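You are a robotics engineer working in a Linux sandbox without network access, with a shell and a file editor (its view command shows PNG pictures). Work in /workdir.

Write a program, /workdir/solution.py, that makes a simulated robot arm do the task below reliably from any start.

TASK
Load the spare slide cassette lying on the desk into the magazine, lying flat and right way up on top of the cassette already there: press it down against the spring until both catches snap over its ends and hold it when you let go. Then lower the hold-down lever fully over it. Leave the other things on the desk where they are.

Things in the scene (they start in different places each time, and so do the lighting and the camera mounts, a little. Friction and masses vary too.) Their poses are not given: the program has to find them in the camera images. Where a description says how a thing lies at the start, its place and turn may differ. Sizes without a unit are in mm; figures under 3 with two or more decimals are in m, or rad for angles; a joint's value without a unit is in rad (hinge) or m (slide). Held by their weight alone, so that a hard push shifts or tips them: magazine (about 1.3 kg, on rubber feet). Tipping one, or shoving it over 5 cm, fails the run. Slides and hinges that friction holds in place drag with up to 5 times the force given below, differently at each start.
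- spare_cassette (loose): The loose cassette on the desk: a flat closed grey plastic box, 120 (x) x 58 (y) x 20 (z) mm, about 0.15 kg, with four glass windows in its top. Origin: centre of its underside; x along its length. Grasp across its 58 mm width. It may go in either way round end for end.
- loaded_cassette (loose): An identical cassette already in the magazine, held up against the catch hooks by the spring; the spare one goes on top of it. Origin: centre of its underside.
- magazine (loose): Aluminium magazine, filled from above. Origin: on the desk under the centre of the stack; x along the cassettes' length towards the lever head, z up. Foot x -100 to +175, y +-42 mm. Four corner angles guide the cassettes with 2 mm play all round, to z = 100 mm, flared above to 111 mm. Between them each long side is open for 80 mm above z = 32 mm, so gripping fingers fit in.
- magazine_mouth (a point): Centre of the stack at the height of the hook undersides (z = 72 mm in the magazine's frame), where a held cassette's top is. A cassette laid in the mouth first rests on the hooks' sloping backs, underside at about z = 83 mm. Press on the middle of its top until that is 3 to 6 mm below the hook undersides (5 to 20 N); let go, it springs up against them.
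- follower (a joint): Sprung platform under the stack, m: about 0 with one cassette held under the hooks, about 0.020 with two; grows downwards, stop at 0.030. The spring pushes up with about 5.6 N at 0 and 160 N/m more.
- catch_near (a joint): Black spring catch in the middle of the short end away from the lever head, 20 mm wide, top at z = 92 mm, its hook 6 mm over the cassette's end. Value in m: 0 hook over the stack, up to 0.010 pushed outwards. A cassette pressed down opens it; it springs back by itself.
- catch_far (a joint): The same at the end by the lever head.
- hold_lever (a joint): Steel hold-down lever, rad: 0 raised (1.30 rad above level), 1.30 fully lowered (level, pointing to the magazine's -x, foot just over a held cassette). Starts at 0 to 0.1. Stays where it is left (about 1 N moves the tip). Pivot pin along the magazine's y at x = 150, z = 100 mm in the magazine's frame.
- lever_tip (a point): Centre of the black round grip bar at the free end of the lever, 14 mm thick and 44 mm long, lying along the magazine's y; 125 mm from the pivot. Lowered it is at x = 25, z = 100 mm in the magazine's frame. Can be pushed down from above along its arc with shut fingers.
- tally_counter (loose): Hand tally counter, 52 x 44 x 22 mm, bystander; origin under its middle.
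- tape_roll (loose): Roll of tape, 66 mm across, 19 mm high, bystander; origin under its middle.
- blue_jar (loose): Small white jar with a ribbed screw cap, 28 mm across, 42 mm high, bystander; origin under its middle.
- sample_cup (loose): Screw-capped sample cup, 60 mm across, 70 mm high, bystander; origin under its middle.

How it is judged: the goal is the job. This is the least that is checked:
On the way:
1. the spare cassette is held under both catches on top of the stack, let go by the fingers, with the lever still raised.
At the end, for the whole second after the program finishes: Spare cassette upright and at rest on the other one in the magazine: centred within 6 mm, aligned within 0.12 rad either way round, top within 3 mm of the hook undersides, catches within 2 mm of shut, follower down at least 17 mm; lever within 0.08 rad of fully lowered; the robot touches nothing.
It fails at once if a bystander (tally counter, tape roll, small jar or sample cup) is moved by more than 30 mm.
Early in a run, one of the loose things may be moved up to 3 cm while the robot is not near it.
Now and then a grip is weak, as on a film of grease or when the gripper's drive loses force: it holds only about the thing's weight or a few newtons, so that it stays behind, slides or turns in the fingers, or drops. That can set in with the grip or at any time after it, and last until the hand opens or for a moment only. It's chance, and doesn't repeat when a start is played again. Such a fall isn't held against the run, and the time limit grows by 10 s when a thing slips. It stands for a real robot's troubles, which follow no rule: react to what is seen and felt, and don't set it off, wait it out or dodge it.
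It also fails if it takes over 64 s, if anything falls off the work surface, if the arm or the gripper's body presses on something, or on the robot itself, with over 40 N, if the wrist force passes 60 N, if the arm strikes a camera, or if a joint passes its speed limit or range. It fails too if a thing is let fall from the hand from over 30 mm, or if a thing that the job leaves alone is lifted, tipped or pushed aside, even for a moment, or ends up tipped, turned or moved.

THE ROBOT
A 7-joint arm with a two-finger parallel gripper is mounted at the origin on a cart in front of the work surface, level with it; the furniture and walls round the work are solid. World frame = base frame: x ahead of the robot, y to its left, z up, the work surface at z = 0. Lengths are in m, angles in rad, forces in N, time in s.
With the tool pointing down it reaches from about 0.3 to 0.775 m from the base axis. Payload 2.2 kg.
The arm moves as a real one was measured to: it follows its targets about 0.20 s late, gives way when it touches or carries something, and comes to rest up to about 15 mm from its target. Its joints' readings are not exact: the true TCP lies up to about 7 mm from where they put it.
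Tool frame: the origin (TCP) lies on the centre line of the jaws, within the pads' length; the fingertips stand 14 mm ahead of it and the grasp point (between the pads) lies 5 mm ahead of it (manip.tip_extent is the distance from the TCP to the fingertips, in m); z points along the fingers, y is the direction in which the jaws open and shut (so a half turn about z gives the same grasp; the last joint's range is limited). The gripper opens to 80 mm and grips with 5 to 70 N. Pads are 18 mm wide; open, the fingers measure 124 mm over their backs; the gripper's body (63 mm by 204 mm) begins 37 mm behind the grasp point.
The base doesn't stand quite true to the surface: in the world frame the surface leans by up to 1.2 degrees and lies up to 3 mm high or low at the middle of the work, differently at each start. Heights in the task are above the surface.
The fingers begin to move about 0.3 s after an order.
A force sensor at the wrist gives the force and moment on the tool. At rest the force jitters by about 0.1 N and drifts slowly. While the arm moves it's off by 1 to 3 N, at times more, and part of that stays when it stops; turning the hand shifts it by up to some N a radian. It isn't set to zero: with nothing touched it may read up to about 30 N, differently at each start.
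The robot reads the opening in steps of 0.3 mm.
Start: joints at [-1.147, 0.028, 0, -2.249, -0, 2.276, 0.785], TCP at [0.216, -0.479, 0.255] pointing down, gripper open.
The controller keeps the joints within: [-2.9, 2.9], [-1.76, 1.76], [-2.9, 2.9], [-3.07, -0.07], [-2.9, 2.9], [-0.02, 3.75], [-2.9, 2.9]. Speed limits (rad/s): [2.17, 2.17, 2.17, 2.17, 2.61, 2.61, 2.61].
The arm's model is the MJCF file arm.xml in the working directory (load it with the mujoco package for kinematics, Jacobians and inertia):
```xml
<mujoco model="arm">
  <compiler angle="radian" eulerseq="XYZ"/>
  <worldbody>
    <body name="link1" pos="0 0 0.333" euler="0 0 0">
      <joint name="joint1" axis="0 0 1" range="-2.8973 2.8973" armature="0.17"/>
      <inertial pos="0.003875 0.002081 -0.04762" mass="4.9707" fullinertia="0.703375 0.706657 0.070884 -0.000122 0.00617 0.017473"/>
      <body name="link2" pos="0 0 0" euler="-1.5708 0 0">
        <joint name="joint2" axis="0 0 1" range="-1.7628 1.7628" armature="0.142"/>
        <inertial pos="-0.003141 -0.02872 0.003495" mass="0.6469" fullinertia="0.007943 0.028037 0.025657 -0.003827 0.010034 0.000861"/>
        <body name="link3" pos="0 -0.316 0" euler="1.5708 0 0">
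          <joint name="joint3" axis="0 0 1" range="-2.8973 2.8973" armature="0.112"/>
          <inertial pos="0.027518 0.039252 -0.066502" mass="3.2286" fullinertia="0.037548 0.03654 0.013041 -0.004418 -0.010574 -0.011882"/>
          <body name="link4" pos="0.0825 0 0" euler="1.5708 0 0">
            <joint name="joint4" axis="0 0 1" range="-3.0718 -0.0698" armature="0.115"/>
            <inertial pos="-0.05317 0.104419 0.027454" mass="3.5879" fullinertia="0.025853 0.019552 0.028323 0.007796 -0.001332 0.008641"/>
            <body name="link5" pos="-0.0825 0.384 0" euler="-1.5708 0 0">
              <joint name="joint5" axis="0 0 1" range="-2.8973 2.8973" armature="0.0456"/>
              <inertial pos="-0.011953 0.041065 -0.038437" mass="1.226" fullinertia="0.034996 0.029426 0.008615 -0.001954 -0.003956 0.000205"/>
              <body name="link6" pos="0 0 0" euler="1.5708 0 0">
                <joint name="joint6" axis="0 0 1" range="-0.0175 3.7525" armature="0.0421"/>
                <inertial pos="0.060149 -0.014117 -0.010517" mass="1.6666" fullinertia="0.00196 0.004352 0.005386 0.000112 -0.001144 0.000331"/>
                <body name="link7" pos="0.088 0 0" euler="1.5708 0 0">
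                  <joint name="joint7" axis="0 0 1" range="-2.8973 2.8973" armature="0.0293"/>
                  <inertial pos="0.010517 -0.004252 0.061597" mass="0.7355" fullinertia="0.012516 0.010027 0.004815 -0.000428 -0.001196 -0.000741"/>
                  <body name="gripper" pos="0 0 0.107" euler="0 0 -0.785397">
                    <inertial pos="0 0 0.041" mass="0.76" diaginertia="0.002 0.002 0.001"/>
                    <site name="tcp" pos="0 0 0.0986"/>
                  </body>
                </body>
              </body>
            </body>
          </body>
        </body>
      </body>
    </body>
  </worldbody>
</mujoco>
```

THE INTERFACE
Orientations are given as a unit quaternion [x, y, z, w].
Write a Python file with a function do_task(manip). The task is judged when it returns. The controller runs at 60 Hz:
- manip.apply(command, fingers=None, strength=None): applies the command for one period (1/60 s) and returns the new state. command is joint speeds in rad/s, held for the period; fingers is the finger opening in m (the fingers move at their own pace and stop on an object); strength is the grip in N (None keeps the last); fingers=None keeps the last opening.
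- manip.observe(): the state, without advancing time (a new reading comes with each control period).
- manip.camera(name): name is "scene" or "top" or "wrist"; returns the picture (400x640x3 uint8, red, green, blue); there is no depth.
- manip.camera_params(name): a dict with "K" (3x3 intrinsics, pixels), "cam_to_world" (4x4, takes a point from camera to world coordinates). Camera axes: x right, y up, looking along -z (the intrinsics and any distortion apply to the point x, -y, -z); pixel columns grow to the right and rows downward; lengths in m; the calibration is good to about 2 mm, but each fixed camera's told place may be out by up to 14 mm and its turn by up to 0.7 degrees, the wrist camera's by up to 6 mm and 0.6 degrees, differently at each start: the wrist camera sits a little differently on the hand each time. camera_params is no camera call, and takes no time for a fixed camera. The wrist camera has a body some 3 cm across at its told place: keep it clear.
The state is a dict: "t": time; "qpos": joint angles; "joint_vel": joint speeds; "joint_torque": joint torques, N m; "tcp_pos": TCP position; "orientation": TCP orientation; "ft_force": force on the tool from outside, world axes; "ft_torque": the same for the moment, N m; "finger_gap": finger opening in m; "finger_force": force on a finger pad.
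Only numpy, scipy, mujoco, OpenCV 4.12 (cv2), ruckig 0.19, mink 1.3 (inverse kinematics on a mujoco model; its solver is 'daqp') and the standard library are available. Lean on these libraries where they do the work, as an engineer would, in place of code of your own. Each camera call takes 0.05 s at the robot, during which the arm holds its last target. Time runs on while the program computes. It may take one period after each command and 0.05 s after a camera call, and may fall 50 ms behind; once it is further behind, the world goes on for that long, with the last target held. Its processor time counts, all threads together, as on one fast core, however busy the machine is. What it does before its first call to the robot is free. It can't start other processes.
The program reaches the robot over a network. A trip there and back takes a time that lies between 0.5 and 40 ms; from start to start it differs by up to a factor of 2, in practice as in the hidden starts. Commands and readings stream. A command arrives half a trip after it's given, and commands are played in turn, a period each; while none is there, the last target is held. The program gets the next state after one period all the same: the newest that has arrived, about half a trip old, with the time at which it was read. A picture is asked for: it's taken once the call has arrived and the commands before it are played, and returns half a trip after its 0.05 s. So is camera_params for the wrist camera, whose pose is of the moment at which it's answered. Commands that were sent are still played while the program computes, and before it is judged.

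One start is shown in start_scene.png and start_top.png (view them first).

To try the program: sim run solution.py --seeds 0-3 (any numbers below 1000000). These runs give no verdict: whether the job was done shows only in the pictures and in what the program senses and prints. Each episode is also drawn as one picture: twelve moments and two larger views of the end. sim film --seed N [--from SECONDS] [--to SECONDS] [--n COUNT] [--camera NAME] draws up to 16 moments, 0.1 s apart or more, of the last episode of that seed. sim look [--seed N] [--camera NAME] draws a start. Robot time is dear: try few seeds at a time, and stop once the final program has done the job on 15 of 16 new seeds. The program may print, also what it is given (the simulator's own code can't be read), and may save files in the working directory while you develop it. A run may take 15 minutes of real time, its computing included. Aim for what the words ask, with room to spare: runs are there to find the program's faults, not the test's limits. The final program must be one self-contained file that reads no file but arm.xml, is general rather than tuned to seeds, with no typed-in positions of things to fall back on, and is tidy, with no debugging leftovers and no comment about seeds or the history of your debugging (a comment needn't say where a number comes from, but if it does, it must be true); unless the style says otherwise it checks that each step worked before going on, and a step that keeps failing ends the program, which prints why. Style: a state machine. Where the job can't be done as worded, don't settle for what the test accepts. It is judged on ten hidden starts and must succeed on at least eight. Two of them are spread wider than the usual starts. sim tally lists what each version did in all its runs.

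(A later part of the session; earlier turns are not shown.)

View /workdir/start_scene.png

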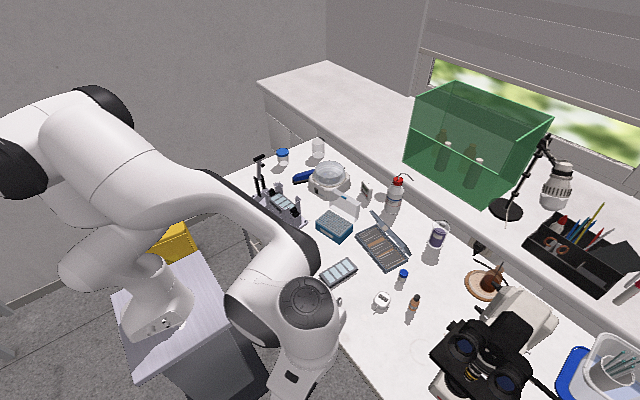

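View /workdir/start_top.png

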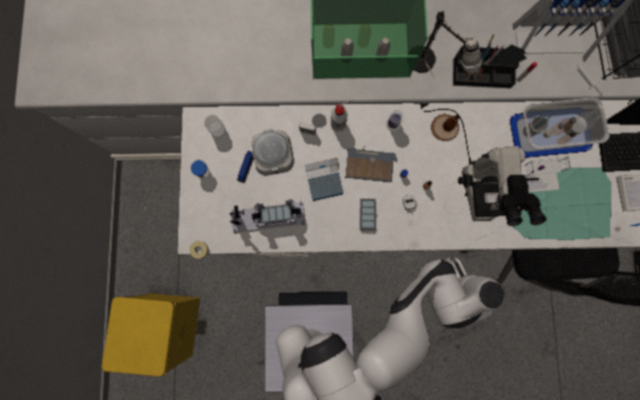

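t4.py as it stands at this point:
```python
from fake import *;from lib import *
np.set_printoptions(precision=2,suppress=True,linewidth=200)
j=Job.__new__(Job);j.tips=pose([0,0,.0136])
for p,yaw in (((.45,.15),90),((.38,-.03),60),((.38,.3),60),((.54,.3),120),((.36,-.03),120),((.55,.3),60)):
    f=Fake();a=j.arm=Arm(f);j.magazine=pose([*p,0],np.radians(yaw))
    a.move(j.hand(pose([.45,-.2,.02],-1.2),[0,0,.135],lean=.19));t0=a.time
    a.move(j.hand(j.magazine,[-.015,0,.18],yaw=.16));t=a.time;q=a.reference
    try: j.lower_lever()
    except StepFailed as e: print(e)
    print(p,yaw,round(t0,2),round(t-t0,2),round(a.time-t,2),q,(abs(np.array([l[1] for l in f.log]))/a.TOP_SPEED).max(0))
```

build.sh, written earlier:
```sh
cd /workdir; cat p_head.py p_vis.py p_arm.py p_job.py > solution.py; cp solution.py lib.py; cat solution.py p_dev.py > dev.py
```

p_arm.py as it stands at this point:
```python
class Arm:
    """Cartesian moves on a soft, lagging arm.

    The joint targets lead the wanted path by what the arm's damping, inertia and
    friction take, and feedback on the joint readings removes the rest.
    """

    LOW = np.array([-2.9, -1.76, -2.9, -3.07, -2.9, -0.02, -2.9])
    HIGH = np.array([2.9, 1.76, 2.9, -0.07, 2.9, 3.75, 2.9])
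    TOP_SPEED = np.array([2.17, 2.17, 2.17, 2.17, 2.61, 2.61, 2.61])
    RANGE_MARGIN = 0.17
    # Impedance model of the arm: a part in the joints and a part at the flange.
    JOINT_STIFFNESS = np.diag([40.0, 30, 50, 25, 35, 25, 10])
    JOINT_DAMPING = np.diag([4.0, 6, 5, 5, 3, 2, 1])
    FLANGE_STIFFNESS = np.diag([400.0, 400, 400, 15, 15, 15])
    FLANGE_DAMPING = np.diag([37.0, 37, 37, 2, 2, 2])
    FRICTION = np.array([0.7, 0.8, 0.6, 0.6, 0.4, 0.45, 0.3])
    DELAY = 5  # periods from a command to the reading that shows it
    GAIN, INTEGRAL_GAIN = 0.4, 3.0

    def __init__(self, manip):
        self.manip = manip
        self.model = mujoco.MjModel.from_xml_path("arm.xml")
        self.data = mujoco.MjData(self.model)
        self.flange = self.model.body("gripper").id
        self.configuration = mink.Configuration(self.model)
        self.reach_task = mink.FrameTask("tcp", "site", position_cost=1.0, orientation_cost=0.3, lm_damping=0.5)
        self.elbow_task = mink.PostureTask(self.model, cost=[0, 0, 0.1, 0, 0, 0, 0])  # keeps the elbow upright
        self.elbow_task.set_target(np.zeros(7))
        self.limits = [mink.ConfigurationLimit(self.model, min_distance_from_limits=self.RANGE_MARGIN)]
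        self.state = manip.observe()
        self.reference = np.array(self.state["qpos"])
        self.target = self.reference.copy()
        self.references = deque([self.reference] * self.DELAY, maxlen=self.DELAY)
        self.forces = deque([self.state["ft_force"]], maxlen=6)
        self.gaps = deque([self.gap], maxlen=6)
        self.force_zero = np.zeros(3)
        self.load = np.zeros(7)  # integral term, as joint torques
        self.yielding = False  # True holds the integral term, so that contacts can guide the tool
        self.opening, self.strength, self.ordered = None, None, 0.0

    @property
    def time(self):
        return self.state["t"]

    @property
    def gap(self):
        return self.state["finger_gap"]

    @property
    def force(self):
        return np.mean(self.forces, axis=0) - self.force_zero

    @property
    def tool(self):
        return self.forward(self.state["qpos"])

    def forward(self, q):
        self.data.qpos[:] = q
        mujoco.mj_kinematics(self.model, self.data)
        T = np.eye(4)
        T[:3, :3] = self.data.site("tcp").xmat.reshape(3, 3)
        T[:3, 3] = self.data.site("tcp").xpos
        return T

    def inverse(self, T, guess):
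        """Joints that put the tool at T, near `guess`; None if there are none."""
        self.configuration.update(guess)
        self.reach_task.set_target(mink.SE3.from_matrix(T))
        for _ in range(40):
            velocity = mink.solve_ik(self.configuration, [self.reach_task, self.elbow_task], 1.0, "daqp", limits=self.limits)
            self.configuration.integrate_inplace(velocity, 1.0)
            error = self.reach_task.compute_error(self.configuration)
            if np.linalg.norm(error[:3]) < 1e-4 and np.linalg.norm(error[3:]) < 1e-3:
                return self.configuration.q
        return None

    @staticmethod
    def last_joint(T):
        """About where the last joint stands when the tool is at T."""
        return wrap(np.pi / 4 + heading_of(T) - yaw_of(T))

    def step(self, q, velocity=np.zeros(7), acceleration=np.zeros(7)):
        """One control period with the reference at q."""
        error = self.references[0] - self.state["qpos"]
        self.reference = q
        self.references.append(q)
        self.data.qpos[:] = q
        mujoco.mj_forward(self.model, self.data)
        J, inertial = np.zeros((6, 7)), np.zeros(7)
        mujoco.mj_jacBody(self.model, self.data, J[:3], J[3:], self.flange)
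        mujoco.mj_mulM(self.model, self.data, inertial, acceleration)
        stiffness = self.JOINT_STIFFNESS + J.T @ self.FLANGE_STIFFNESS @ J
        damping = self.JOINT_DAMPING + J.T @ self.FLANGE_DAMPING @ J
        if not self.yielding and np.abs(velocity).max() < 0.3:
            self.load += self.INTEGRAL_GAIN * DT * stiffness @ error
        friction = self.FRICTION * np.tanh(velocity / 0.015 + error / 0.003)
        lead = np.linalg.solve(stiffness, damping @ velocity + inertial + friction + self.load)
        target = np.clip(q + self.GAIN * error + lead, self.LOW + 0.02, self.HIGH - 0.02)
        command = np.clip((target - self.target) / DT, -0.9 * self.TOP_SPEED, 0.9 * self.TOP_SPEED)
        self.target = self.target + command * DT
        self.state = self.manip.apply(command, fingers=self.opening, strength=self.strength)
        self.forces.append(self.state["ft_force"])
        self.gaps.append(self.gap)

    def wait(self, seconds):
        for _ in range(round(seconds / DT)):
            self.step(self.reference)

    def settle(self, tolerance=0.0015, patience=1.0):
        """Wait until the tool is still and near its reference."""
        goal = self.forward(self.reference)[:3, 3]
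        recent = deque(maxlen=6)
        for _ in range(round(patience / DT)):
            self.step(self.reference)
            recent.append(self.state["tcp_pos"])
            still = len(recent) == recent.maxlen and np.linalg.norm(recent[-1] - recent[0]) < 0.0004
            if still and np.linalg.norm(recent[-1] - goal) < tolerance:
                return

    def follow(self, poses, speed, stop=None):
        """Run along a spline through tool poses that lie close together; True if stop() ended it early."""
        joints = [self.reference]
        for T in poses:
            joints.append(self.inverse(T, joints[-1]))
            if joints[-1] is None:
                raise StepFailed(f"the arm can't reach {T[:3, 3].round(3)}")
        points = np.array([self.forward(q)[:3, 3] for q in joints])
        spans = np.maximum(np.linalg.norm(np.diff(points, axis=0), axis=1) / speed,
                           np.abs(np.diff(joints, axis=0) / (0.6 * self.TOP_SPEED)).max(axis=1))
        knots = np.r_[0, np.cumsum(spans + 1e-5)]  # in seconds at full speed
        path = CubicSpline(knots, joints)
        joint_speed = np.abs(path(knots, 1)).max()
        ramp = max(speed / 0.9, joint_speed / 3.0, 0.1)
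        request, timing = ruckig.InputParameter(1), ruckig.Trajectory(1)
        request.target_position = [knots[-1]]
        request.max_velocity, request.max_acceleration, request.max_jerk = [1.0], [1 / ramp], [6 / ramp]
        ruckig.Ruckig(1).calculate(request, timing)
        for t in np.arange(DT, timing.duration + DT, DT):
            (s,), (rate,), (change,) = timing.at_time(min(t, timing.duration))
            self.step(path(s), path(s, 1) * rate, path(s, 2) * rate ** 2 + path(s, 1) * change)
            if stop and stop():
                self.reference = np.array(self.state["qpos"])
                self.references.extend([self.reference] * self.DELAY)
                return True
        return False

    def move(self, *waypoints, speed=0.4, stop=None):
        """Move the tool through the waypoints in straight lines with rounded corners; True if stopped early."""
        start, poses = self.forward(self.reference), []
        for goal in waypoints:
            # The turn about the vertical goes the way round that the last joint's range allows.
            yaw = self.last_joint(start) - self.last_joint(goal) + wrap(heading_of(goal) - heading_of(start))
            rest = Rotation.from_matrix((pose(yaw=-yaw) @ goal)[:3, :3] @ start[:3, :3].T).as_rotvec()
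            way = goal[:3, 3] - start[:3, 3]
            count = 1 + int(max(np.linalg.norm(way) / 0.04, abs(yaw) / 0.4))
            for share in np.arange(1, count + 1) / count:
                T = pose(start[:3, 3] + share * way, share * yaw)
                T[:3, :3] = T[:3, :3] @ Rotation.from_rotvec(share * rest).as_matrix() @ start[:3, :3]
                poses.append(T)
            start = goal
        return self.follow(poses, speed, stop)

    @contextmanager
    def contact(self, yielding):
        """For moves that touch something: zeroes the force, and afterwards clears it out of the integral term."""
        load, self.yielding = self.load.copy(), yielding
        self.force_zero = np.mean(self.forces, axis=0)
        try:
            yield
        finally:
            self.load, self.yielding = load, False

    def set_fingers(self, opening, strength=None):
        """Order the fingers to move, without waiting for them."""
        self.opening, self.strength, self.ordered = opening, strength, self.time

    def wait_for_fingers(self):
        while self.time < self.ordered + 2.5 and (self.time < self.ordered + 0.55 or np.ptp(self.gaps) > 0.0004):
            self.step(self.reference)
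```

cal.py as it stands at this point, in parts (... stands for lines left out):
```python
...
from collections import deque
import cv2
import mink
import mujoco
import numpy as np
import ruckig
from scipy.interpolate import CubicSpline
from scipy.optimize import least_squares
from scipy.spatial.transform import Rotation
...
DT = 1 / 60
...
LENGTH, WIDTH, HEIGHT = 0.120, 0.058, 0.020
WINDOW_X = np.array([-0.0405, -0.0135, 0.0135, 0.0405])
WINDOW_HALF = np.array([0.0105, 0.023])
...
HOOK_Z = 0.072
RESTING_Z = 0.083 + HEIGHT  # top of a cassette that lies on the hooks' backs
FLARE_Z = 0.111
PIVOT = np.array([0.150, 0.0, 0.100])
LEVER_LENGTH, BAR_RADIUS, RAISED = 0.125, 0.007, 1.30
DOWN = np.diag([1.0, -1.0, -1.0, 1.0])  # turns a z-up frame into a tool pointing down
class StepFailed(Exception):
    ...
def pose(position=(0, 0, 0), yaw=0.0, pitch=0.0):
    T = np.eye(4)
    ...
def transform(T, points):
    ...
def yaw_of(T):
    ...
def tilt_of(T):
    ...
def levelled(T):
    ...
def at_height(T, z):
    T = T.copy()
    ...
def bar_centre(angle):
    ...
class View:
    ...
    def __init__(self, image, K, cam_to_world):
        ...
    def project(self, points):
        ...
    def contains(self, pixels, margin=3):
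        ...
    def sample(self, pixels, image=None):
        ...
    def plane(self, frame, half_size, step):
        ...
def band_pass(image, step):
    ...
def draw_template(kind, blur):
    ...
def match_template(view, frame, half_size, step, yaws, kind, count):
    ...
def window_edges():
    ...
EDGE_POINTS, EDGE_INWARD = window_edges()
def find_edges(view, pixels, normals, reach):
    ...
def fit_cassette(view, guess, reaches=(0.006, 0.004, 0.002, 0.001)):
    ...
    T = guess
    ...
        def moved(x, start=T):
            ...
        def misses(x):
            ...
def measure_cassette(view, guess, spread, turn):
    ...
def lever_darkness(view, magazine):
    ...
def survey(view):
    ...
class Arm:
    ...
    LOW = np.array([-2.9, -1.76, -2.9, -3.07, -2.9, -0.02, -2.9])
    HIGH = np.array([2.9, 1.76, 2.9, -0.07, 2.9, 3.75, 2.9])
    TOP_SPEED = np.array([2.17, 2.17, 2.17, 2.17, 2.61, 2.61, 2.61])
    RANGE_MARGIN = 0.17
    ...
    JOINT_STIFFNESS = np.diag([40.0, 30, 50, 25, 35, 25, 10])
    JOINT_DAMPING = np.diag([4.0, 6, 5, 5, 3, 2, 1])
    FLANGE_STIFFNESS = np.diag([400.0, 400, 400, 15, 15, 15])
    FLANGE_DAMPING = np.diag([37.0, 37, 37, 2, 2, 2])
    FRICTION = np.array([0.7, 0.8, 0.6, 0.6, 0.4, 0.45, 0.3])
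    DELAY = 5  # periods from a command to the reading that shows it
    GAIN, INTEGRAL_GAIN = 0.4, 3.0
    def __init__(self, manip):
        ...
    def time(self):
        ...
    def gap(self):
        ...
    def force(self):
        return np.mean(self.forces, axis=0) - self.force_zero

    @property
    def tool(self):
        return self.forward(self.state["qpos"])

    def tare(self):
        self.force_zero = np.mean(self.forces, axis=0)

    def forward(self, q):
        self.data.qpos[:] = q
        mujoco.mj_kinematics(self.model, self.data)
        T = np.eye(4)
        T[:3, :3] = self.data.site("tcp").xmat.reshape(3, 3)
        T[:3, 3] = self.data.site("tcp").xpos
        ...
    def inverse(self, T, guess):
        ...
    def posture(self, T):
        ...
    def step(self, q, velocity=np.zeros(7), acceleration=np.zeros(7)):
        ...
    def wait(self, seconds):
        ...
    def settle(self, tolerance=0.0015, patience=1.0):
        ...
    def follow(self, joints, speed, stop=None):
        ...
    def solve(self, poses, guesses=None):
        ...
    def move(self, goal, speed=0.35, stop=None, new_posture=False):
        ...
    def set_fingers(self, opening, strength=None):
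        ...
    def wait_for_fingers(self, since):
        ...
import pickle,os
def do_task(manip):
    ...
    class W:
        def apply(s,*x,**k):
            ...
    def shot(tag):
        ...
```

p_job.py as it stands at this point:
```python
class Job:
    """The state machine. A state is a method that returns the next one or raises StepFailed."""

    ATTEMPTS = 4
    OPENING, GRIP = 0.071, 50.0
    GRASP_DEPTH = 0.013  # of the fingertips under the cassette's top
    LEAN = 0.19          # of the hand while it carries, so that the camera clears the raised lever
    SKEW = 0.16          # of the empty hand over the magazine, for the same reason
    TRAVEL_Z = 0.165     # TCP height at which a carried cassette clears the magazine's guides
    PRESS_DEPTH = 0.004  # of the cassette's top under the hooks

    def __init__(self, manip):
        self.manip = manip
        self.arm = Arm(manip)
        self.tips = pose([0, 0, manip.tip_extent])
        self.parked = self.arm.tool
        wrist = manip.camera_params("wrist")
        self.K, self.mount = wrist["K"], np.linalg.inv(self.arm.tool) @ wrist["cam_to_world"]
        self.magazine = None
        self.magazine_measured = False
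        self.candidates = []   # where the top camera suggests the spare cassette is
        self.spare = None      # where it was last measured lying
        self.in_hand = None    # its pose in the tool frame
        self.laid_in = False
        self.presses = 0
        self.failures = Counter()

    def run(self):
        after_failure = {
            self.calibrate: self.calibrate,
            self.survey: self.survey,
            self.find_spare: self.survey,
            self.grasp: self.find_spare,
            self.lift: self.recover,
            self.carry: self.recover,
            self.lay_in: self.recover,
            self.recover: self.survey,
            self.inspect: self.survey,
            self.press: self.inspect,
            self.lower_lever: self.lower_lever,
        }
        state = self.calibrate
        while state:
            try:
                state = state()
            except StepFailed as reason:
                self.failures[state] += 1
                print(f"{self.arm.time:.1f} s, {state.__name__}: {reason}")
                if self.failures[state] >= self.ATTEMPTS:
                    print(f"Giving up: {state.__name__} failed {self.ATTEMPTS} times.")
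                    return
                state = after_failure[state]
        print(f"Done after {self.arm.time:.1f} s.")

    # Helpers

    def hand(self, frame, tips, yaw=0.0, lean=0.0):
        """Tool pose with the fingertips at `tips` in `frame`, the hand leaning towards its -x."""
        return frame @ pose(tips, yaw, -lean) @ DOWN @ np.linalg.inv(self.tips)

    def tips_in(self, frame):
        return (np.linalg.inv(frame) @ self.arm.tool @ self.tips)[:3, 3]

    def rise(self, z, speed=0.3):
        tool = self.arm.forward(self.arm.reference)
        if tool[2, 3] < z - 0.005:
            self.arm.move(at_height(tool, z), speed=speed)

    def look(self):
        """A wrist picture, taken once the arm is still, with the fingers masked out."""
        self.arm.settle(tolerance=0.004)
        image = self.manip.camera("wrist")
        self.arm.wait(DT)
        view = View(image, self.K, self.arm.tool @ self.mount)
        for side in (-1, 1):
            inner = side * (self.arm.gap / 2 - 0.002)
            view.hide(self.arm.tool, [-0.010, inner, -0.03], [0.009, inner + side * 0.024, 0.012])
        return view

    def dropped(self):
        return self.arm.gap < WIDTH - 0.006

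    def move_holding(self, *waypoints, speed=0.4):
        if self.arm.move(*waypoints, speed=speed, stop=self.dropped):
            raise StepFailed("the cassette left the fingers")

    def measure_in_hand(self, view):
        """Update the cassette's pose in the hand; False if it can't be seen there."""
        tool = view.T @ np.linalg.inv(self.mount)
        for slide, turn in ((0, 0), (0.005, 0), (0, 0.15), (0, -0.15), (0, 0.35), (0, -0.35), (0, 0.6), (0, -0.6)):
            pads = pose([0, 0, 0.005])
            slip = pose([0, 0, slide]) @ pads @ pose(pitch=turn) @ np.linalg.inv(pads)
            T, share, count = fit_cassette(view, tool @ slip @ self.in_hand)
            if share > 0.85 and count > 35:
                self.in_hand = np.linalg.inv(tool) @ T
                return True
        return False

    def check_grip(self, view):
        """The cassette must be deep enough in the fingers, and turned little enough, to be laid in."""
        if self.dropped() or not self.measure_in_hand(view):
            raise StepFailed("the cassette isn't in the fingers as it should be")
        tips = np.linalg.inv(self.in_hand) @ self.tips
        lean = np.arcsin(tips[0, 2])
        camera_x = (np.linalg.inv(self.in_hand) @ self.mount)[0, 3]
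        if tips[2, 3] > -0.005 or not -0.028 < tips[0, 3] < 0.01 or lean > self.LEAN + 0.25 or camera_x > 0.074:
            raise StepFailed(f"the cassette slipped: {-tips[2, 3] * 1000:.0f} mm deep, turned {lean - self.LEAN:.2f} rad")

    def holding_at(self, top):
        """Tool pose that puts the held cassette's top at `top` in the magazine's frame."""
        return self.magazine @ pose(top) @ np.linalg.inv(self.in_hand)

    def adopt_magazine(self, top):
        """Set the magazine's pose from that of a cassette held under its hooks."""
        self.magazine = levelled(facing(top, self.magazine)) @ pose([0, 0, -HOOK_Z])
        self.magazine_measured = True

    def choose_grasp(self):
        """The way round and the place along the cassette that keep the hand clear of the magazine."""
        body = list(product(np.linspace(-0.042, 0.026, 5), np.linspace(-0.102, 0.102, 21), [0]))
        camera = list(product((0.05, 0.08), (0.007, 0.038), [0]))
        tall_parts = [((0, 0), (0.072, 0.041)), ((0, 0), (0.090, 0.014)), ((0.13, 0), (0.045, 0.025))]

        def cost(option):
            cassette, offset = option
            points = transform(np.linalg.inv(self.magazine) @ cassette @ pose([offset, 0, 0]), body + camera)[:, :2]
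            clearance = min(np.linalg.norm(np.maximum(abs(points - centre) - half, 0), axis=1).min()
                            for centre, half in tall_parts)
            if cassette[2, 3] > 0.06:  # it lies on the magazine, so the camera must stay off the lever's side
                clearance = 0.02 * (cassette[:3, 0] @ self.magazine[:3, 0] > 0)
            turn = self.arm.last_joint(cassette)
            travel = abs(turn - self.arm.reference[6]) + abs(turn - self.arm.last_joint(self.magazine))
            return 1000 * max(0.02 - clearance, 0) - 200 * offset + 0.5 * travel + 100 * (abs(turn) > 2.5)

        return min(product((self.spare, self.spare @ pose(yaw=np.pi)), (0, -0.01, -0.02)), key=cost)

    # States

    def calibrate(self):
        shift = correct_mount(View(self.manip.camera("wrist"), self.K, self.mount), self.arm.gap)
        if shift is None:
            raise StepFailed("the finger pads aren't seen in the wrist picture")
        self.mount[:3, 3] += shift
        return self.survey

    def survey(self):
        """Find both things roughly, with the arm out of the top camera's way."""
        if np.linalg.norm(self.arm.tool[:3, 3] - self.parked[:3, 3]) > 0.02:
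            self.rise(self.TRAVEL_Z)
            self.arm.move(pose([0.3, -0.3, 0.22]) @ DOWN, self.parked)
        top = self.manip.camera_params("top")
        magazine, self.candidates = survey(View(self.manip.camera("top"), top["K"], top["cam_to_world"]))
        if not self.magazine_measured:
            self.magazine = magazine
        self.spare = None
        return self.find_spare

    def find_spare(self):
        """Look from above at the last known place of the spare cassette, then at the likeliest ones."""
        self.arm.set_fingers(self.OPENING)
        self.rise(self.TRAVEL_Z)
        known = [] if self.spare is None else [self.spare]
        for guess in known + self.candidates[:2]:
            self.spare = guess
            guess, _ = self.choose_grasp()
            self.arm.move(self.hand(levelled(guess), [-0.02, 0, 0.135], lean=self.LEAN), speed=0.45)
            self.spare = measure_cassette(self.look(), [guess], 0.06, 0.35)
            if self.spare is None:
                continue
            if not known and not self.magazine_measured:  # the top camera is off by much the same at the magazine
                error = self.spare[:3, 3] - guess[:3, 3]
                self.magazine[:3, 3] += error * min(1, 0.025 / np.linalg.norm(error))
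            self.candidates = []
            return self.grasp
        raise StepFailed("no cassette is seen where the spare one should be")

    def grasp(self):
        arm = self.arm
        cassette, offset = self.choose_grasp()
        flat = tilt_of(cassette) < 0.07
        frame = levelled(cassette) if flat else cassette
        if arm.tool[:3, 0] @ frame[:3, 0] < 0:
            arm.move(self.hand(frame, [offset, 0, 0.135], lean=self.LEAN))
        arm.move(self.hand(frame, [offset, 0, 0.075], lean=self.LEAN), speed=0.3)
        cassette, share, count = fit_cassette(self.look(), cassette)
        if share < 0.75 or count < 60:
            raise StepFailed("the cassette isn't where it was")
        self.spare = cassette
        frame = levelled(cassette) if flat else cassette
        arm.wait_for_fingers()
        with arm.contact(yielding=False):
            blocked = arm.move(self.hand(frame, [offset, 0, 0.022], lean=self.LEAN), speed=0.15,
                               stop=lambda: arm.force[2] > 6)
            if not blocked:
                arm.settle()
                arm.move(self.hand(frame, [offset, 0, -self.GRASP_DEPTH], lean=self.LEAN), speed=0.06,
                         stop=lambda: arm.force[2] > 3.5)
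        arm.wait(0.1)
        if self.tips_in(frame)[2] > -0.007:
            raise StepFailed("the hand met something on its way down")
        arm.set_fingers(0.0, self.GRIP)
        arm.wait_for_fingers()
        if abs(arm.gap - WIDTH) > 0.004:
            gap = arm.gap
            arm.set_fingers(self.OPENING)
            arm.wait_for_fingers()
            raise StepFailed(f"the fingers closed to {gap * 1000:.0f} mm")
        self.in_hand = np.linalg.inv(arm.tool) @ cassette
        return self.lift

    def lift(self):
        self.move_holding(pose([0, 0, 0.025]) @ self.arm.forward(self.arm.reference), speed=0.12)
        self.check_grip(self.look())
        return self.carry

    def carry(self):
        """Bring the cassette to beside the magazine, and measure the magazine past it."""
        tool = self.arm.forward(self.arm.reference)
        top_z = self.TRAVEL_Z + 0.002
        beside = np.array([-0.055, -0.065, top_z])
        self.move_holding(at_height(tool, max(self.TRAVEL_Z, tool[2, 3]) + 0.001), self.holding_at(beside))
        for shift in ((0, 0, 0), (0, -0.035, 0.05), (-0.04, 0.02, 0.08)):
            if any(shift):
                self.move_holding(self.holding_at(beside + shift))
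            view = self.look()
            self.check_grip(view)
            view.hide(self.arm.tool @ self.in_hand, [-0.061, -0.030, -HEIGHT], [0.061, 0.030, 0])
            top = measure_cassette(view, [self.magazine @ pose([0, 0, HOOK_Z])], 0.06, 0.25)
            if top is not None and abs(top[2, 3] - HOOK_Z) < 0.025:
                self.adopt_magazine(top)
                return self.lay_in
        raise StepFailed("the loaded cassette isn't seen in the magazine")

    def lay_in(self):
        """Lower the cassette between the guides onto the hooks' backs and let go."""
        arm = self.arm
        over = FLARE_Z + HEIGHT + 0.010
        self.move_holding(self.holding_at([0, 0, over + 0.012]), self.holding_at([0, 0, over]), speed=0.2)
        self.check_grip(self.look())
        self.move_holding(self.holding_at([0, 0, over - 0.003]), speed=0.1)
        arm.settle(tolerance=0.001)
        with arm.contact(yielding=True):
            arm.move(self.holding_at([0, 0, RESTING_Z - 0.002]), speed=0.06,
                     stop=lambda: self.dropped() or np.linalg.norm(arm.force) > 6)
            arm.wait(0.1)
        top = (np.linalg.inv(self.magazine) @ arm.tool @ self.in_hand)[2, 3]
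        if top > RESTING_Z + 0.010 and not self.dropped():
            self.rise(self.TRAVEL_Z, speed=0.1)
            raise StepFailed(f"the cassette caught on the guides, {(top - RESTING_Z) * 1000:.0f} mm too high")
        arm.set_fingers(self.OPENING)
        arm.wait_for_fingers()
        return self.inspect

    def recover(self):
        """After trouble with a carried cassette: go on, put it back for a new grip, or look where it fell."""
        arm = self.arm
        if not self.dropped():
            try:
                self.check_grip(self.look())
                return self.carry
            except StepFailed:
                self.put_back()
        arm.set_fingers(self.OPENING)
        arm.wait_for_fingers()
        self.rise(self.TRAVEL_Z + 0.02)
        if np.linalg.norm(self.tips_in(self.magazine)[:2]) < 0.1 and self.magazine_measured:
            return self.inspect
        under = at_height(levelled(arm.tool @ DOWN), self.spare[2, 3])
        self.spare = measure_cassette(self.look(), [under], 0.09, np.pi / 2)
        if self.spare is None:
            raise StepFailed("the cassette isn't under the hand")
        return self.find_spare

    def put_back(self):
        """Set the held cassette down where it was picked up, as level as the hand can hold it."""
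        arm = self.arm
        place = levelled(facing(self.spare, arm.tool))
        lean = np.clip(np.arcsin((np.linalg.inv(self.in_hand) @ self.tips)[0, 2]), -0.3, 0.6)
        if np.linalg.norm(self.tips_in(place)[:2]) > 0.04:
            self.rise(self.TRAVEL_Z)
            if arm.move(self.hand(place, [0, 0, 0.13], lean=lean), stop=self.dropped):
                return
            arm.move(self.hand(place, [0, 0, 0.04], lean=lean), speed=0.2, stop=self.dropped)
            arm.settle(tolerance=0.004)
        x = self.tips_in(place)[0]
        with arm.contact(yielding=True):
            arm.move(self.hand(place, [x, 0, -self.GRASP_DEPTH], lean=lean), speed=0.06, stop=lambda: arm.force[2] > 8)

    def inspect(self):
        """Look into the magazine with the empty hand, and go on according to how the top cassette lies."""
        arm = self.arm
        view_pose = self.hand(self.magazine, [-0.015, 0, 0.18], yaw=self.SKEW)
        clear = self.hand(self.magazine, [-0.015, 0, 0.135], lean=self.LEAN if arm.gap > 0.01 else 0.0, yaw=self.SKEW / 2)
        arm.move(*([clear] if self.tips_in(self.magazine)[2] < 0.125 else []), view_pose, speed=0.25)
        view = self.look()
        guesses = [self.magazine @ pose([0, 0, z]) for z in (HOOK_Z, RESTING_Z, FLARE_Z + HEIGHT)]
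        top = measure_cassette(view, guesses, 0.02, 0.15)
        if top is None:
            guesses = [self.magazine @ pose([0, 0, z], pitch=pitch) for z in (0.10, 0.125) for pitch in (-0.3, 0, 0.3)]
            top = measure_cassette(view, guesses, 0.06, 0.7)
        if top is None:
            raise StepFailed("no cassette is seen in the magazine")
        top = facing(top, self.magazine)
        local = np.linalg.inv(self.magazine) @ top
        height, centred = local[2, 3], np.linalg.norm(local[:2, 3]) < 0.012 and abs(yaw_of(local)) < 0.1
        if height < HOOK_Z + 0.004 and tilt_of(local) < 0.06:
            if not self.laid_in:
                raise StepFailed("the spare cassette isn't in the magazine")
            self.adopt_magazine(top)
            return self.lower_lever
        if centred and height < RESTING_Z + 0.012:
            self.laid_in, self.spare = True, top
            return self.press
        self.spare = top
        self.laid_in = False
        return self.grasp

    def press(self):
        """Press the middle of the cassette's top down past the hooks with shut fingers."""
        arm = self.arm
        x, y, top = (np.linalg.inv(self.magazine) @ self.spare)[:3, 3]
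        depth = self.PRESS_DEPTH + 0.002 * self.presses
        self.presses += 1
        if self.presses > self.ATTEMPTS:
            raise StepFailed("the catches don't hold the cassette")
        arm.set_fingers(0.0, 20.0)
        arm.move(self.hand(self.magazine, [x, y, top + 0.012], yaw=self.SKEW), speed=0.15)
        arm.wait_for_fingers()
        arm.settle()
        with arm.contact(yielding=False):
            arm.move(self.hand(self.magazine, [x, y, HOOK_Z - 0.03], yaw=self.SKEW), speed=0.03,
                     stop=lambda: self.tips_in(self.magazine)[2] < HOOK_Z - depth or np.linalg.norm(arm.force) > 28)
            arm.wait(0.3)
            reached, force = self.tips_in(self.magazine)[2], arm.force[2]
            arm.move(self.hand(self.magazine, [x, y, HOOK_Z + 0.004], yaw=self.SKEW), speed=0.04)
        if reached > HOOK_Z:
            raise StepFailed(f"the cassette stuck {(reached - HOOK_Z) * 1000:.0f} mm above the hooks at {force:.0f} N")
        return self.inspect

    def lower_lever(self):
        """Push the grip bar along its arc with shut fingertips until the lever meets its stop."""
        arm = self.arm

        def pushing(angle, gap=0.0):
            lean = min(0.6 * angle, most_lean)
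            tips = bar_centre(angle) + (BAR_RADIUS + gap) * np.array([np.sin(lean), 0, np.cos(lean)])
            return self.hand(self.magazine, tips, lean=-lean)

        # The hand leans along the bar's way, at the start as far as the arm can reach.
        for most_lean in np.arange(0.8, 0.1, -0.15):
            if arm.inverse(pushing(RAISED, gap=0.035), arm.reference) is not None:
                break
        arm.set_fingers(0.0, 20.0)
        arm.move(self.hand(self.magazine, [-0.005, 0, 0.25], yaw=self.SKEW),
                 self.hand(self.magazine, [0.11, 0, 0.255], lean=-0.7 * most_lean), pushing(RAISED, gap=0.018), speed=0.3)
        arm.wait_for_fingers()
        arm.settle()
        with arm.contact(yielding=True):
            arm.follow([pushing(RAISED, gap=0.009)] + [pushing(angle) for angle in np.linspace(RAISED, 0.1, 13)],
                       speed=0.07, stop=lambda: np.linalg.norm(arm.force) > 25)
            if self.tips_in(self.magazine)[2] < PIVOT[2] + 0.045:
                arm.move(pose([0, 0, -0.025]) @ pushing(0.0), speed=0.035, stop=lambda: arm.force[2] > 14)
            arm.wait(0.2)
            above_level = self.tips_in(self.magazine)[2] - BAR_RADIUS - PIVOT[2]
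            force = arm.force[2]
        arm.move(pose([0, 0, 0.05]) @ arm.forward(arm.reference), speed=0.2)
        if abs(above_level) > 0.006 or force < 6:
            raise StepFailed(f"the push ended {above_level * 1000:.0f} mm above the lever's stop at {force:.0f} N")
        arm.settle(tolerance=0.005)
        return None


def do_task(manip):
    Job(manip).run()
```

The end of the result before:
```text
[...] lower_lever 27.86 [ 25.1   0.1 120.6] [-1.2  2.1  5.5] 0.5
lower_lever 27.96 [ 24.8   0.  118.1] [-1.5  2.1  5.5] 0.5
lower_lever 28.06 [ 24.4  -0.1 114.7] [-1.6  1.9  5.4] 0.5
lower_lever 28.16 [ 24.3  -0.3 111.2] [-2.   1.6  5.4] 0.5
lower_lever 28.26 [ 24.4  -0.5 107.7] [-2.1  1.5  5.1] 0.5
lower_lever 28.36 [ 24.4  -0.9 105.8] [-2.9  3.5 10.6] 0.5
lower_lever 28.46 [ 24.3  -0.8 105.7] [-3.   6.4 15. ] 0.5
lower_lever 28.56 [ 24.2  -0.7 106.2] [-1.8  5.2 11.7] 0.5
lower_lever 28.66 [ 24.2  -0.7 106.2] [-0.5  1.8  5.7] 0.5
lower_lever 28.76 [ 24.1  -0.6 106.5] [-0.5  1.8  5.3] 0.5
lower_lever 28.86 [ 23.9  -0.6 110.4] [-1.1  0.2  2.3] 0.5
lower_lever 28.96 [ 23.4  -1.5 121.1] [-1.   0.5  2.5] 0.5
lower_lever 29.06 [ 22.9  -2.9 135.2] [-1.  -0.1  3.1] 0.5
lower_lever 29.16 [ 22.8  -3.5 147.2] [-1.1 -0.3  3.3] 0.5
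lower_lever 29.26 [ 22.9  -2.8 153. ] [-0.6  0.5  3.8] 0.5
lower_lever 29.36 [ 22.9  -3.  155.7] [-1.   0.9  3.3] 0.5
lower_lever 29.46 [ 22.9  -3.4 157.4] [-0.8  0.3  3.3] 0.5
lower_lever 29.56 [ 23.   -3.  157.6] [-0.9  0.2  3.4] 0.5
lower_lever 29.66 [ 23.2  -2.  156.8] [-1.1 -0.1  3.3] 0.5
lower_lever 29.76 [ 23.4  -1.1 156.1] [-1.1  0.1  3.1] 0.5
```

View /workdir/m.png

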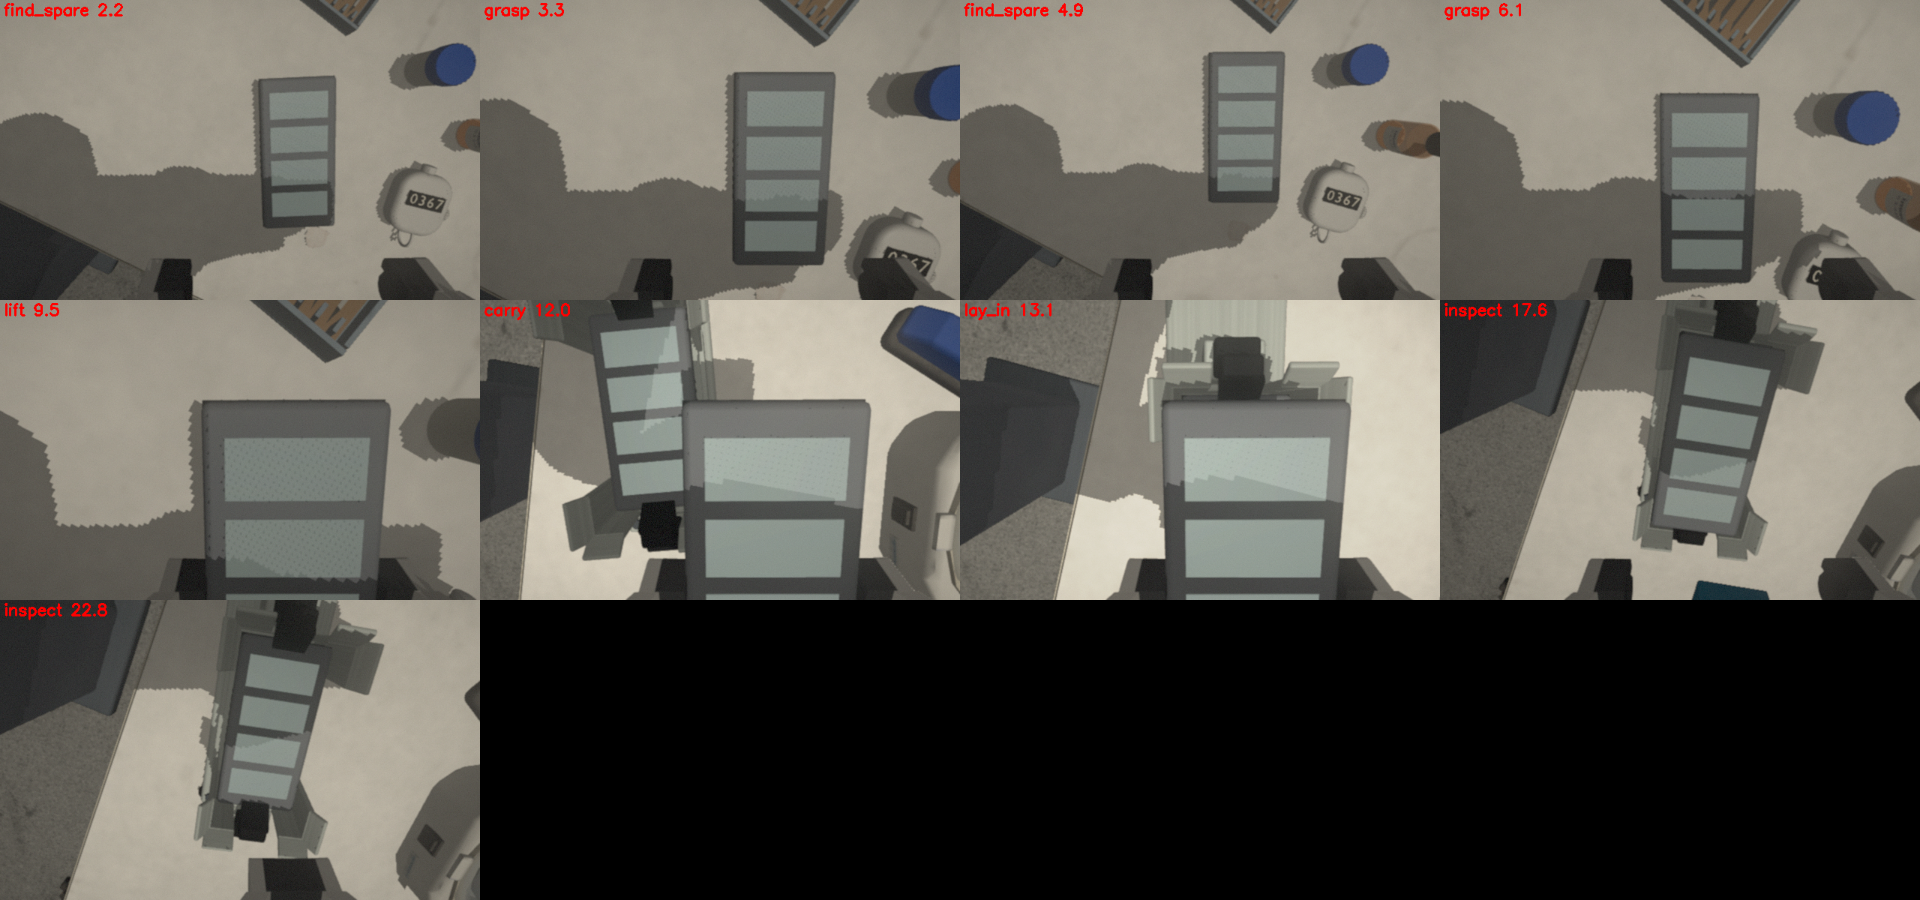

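```bash
cd /workdir; python - <<'E'
s=open('p_arm.py').read()
a=s.index('    def move(');b=s.index('    @contextmanager')
s=s[:a]+'''    def move(self, goal, speed=0.4, stop=None):
        """Move the tool in a straight line; True if stop() ended it early."""
        start = self.forward(self.reference)
        # The turn about the vertical goes the way round that the last joint's range allows.
        yaw = self.last_joint(start) - self.last_joint(goal) + wrap(heading_of(goal) - heading_of(start))
        rest = Rotation.from_matrix((pose(yaw=-yaw) @ goal)[:3, :3] @ start[:3, :3].T).as_rotvec()
        way = goal[:3, 3] - start[:3, 3]
        count = 1 + int(max(np.linalg.norm(way) / 0.04, abs(yaw) / 0.4))
        poses = []
        for share in np.arange(1, count + 1) / count:
            T = pose(start[:3, 3] + share * way, share * yaw)
            T[:3, :3] = T[:3, :3] @ Rotation.from_rotvec(share * rest).as_matrix() @ start[:3, :3]
            poses.append(T)
        return self.follow(poses, speed, stop)

'''+s[b:]
s=s.replace('''        for t in np.arange(DT, timing''','''        force_before = self.force
        for t in np.arange(DT, timing''').replace('''            if stop and stop():
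                self.reference = np.array(self.state["qpos"])
                self.references.extend([self.reference] * self.DELAY)
                return True
''','''            collided = np.linalg.norm(self.force - force_before) > self.COLLISION_FORCE
            if collided or (stop and stop()):
                self.reference = np.array(self.state["qpos"])
                self.references.extend([self.reference] * self.DELAY)
                if collided:
                    raise StepFailed("the hand ran into something")
                return True
''').replace("    GAIN, INTEGRAL_GAIN = 0.4, 3.0\n","    GAIN, INTEGRAL_GAIN = 0.4, 3.5\n    COLLISION_FORCE = 26.0\n").replace("patience=1.0","patience=0.8")
s=s.replace('''        self.force_zero = np.mean(self.forces, axis=0)
        try''','''        self.tare()
        try''').replace('''    def forward(self''','''    def tare(self):
        self.force_zero = np.mean(self.forces, axis=0)

    def forward(self''')
open('p_arm.py','w').write(s)

s=open('p_job.py').read()
s=s.replace('''    def move_holding(self, *waypoints, speed=0.4):
        if self.arm.move(*waypoints, speed=speed''','''    def move_holding(self, goal, speed=0.4):
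        if self.arm.move(goal, speed=speed''')
s=s.replace("self.arm.move(pose([0.3, -0.3, 0.22]) @ DOWN, self.parked)","self.arm.move(pose([0.33, -0.28, 0.22], yaw_of(self.parked)) @ DOWN)\n            self.arm.move(self.parked)")
a=s.index("        arm.move(self.hand(frame, [offset, 0, 0.075]");b=s.index("        if self.tips_in(frame)[2] > -0.007")
s=s[:a]+'''        for height, speed in ((0.075, 0.3), (0.028, 0.15)):
            with arm.contact(yielding=False):
                if arm.move(self.hand(frame, [offset, 0, height], lean=self.LEAN), speed, lambda: arm.force[2] > 7):
                    raise StepFailed("the hand met something on its way down")
            seen, share, count = fit_cassette(self.look(), cassette)
            if share < 0.75 or count < 60 or np.linalg.norm(seen[:3, 3] - cassette[:3, 3]) > 0.005:
                raise StepFailed("the cassette isn't where it was")
            cassette = self.spare = seen
            frame = levelled(cassette) if flat else cassette
        arm.wait_for_fingers()
        with arm.contact(yielding=False):
            arm.move(self.hand(frame, [offset, 0, -self.GRASP_DEPTH], lean=self.LEAN), 0.06, lambda: arm.force[2] > 3.5)
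        arm.wait(0.1)
'''+s[b:]
s=s.replace('''        self.move_holding(at_height(tool, max(self.TRAVEL_Z, tool[2, 3]) + 0.001), self.holding_at(beside))
''','''        if tool[2, 3] < self.TRAVEL_Z - 0.02:
            self.move_holding(at_height(tool, self.TRAVEL_Z - 0.01), speed=0.25)
        self.move_holding(self.holding_at(beside))
''').replace("beside = np.array([-0.055, -0.065, top_z])","beside = np.array([-0.045, -0.07, self.TRAVEL_Z - 0.005])").replace("        top_z = self.TRAVEL_Z + 0.002\n","")
s=s.replace('''        self.move_holding(self.holding_at([0, 0, over + 0.012]), self.holding_at([0, 0, over]), speed=0.2)
''','''        self.move_holding(self.holding_at([0, 0, over]), speed=0.2)
''').replace('''        self.move_holding(self.holding_at([0, 0, over - 0.003]), speed=0.1)
        arm.settle(tolerance=0.001)
''','''        self.move_holding(self.holding_at([0, 0, over - 0.005]), speed=0.1)
        arm.settle(patience=0.5)
''').replace('''speed=0.06,
                     stop=lambda: self.dropped() or np.linalg.norm(arm.force) > 6)''','''speed=0.045,
                     stop=lambda: self.dropped() or np.linalg.norm(arm.force) > 9)''').replace("camera_x > 0.074","camera_x > 0.078")
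a=s.index("        view_pose = self.hand(");b=s.index("        view = self.look()\n        guesses")
s=s[:a]+'''        if self.tips_in(self.magazine)[2] < 0.125:
            lean = self.LEAN / 2 if arm.gap > 0.01 else 0.0
            arm.move(self.hand(self.magazine, [-0.003, 0, 0.125], yaw=self.SKEW / 2, lean=lean), speed=0.15)
        arm.move(self.hand(self.magazine, [-0.015, 0, 0.18], yaw=self.SKEW), speed=0.25)
'''+s[b:]
s=s.replace('''            arm.move(self.hand(self.magazine, [x, y, HOOK_Z - 0.03], yaw=self.SKEW), speed=0.03,
                     stop=lambda: self.tips_in(self.magazine)[2] < HOOK_Z - depth or np.linalg.norm(arm.force) > 28)
            arm.wait(0.3)
''','''            arm.move(self.hand(self.magazine, [x, y, HOOK_Z - depth], yaw=self.SKEW), 0.035, lambda: arm.force[2] > 22)
            arm.settle(tolerance=0.002)
            arm.wait(0.2)
''').replace("PRESS_DEPTH = 0.004 ","PRESS_DEPTH = 0.005 ")
a=s.index("        arm.move(self.hand(self.magazine, [-0.005, 0, 0.25]");b=s.index("        arm.settle(tolerance=0.005)")
s=s[:a]+'''        tips = self.tips_in(self.magazine)
        arm.move(pose([0, 0, 0.255 - tips[2]]) @ arm.forward(arm.reference), speed=0.3)
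        arm.move(self.hand(self.magazine, [0.135, 0, 0.25], lean=-most_lean), speed=0.3)
        arm.move(pushing(RAISED, gap=0.016), speed=0.1)
        arm.wait_for_fingers()
        arm.settle(tolerance=0.002)
        with arm.contact(yielding=True):
            arc = [pushing(RAISED, gap=0.008)] + [pushing(angle) for angle in np.linspace(RAISED, 0.1, 13)]
            stopped = arm.follow(arc, 0.07, lambda: np.linalg.norm(arm.force) > 22)
            if not stopped:
                arm.tare()
                stopped = arm.move(pose([0, 0, -0.025]) @ pushing(0.0), 0.03, lambda: arm.force[2] > 8)
            above_stop = self.tips_in(self.magazine)[2] - BAR_RADIUS - PIVOT[2]
        arm.move(pose([0, 0, 0.05]) @ arm.forward(arm.reference), speed=0.2)
        if not stopped:
            raise StepFailed("the fingertips missed the lever")
        if abs(above_stop) > 0.006:
            raise StepFailed(f"the push ended {above_stop * 1000:.0f} mm above the lever's stop")
'''+s[b:]
open('p_job.py','w').write(s)
E
sh build.sh; python t4.py; sim run dev.py --seeds 5,14,47,20 2>&1 || true
```

```text
the fingertips missed the lever
(0.45, 0.15) 90 1.58 2.3 7.72 [ 0.29 -0.01  0.   -2.48  0.    2.47 -0.65] [0.38 0.46 0.   0.56 0.38 0.54 0.6 ]
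the fingertips missed the lever
(0.38, -0.03) 60 1.58 2.22 7.72 [-0.11 -0.28 -0.   -2.78 -0.    2.51 -0.54] [0.44 0.6  0.   0.63 0.32 0.56 0.6 ]
the fingertips missed the lever
(0.38, 0.3) 60 1.58 1.95 8.58 [ 0.66 -0.01  0.   -2.48  0.    2.47  0.23] [0.44 0.44 0.   0.6  0.2  0.45 0.58]
the fingertips missed the lever
(0.54, 0.3) 120 1.58 2.52 7.63 [ 0.48  0.37  0.   -1.94  0.    2.31 -0.99] [0.38 0.26 0.   0.32 0.46 0.42 0.6 ]
the arm can't reach [0.34 0.01 0.27]
(0.36, -0.03) 120 1.58 2.9 0.8 [-0.12 -0.29 -0.   -2.8  -0.    2.51 -1.59] [0.38 0.21 0.   0.25 0.2  0.24 0.6 ]
the fingertips missed the lever
(0.55, 0.3) 60 1.58 1.95 8.12 [ 0.49  0.36  0.   -1.96  0.    2.32  0.06] [0.38 0.37 0.   0.6  0.2  0.28 0.59]
seed 5: ran (36.44 s, 0.33 s of it while the program computed)
  peaks (forces smoothed over 0.04 s; joint_speed as a share of its limit): {'wrist_N': 15.65, 'joint_speed': 0.6}
  printed:
        2.2 find_spare  F[3.  2.1 2.4]  spare [ 423.9 -100.5   21.4]
        5.2 grasp       F[11.6  1.  25.6]  spare [423.9 -98.6  21. ]
    5.2 s, grasp: the hand met something on its way down
        8.2 find_spare  F[4.6 1.7 8.1]  spare [397.4 -89.7  21. ]
       12.1 grasp       F[1.2 1.1 1.4]  spare [398.  -86.5  21.1]
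       13.0 lift        F[0.7 0.6 3. ] tips [  1.6  -0.2 -12.3] lean 0.197
       16.6 carry       F[2.9 4.9 1.6] tips [  1.5  -0.3 -12.3] lean 0.194 mag [471.7  69.3   3.7] 83.7
       20.3 lay_in      F[2.7 2.6 7.8] tips [  1.5  -0.3 -12.3] lean 0.193 minz 87.4
       22.2 inspect     F[1.5 1.3 2.2]  mag [471.7  69.3   3.7] 83.7 spare [471.6  69.5 106.9]
       26.0 press       F[2.2 1.8 7. ]  minz 68.1
       27.6 inspect     F[3.4 1.  7.1]  mag [473.2  70.3   5.4] 83.6 spare [471.6  69.5 106.9]
       35.1 lower_lever F[ 4.9  5.2 12.4]  minz 106.1
    Done after 35.1 s.
    data/run_4_3239.pkl
seed 14: ran (16.79 s, 0.28 s of it while the program computed)
  peaks (forces smoothed over 0.04 s; joint_speed as a share of its limit): {'wrist_N': 7.57, 'joint_speed': 0.43}
  printed:
        2.4 find_spare  F[2.  2.1 1.6]  spare [ 515.9 -174.5   24.6]
        3.4 grasp       F[0.8 1.3 1.5]  spare [ 515.9 -174.5   24.6]
    3.4 s, grasp: the cassette isn't where it was
        4.8 find_spare  F[1.2 1.3 2.4]  spare [ 536.6 -179.4   24.8]
        7.3 grasp       F[3.8 2.5 9.3]  spare [ 535.9 -178.4   24.6]
    7.3 s, grasp: the hand met something on its way down
        8.9 find_spare  F[2.8 3.4 3.5]  spare [ 536.5 -180.1   24.6]
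       11.4 grasp       F[3.6 2.  8.8]  spare [ 535.9 -178.4   24.6]
    11.4 s, grasp: the hand met something on its way down
       13.0 find_spare  F[2.9 3.9 3.6]  spare [ 536.5 -180.1   24.6]
       15.5 grasp       F[3.8 3.2 8.8]  spare [ 535.8 -178.4   24.6]
    15.5 s, grasp: the hand met something on its way down
    Giving up: grasp failed 4 times.
    data/run_1_3240.pkl
seed 47: ran (31.04 s, 0.28 s of it while the program computed)
  peaks (forces smoothed over 0.04 s; joint_speed as a share of its limit): {'wrist_N': 12.45, 'joint_speed': 0.6}
  printed:
        2.9 find_spare  F[3.7 3.9 1.4]  spare [ 463.6 -367.2   24.8]
        6.5 grasp       F[1.2 0.8 1.5]  spare [ 463.7 -364.5   24. ]
        7.5 lift        F[1.1 0.8 3. ] tips [ -0.8  -0.1 -12.5] lean 0.220
       10.7 carry       F[1.6 2.5 2.4] tips [ -0.6  -0.1 -12.3] lean 0.224 mag [463.8 182.   -1.4] 77.9
       14.4 lay_in      F[2.1 3.6 7. ] tips [ -0.5  -0.  -12.3] lean 0.225 minz 86.9
       16.4 inspect     F[1.1 1.  1.6]  mag [463.8 182.   -1.4] 77.9 spare [466.3 183.5 101.6]
       20.1 press       F[2.4 1.5 6.4]  minz 68.0
       21.7 inspect     F[3.9 2.  6.1]  mag [467.5 184.    0.5] 77.7 spare [466.3 183.5 101.6]
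       29.7 lower_lever F[ 5.2  3.2 11.7]  minz 106.2
    Done after 29.7 s.
    data/run_3_3243.pkl
seed 20: ran (32.12 s, 0.31 s of it while the program computed)
  peaks (forces smoothed over 0.04 s; joint_speed as a share of its limit): {'wrist_N': 11.31, 'joint_speed': 0.61}
  printed:
        2.0 find_spare  F[3.8 1.9 2.2]  spare [ 437.4 -223.7   25.3]
        3.0 grasp       F[0.9 1.  1.6]  spare [ 437.4 -223.7   25.3]
    3.0 s, grasp: the cassette isn't where it was
        4.5 find_spare  F[0.9 0.9 1.4]  spare [ 437.6 -247.    26. ]
        8.3 grasp       F[1.1 1.  1.2]  spare [ 438.  -246.2   25.8]
        9.3 lift        F[0.5 0.6 2.3] tips [ -0.5   0.  -13. ] lean 0.175
       12.4 carry       F[3.6 7.8 2.1] tips [ -0.6  -0.2 -13.3] lean 0.180 mag [470.2 146.4   0.4] 92.2
       16.2 lay_in      F[2.  4.3 5.4] tips [ -0.6  -0.2 -13.3] lean 0.181 minz 85.6
       17.9 inspect     F[1.1 1.7 2.4]  mag [470.2 146.4   0.4] 92.2 spare [470.  149.5 103.2]
       21.6 press       F[1.9 1.4 6.4]  minz 68.0
       23.3 inspect     F[2.  1.3 6.1]  mag [470.4 149.2   1.6] 91.8 spare [470.  149.5 103.2]
       30.8 lower_lever F[ 5.7  3.7 12.2]  minz 105.7
    Done after 30.8 s.
    data/run_2_3244.pkl
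seed 5 drawn, picture: /workdir/pics/film_7_5.png
seed 14 drawn, picture: /workdir/pics/film_7_14.png
seed 20 drawn, picture: /workdir/pics/film_7_20.png
seed 47 drawn, picture: /workdir/pics/film_7_47.png
4 run
```

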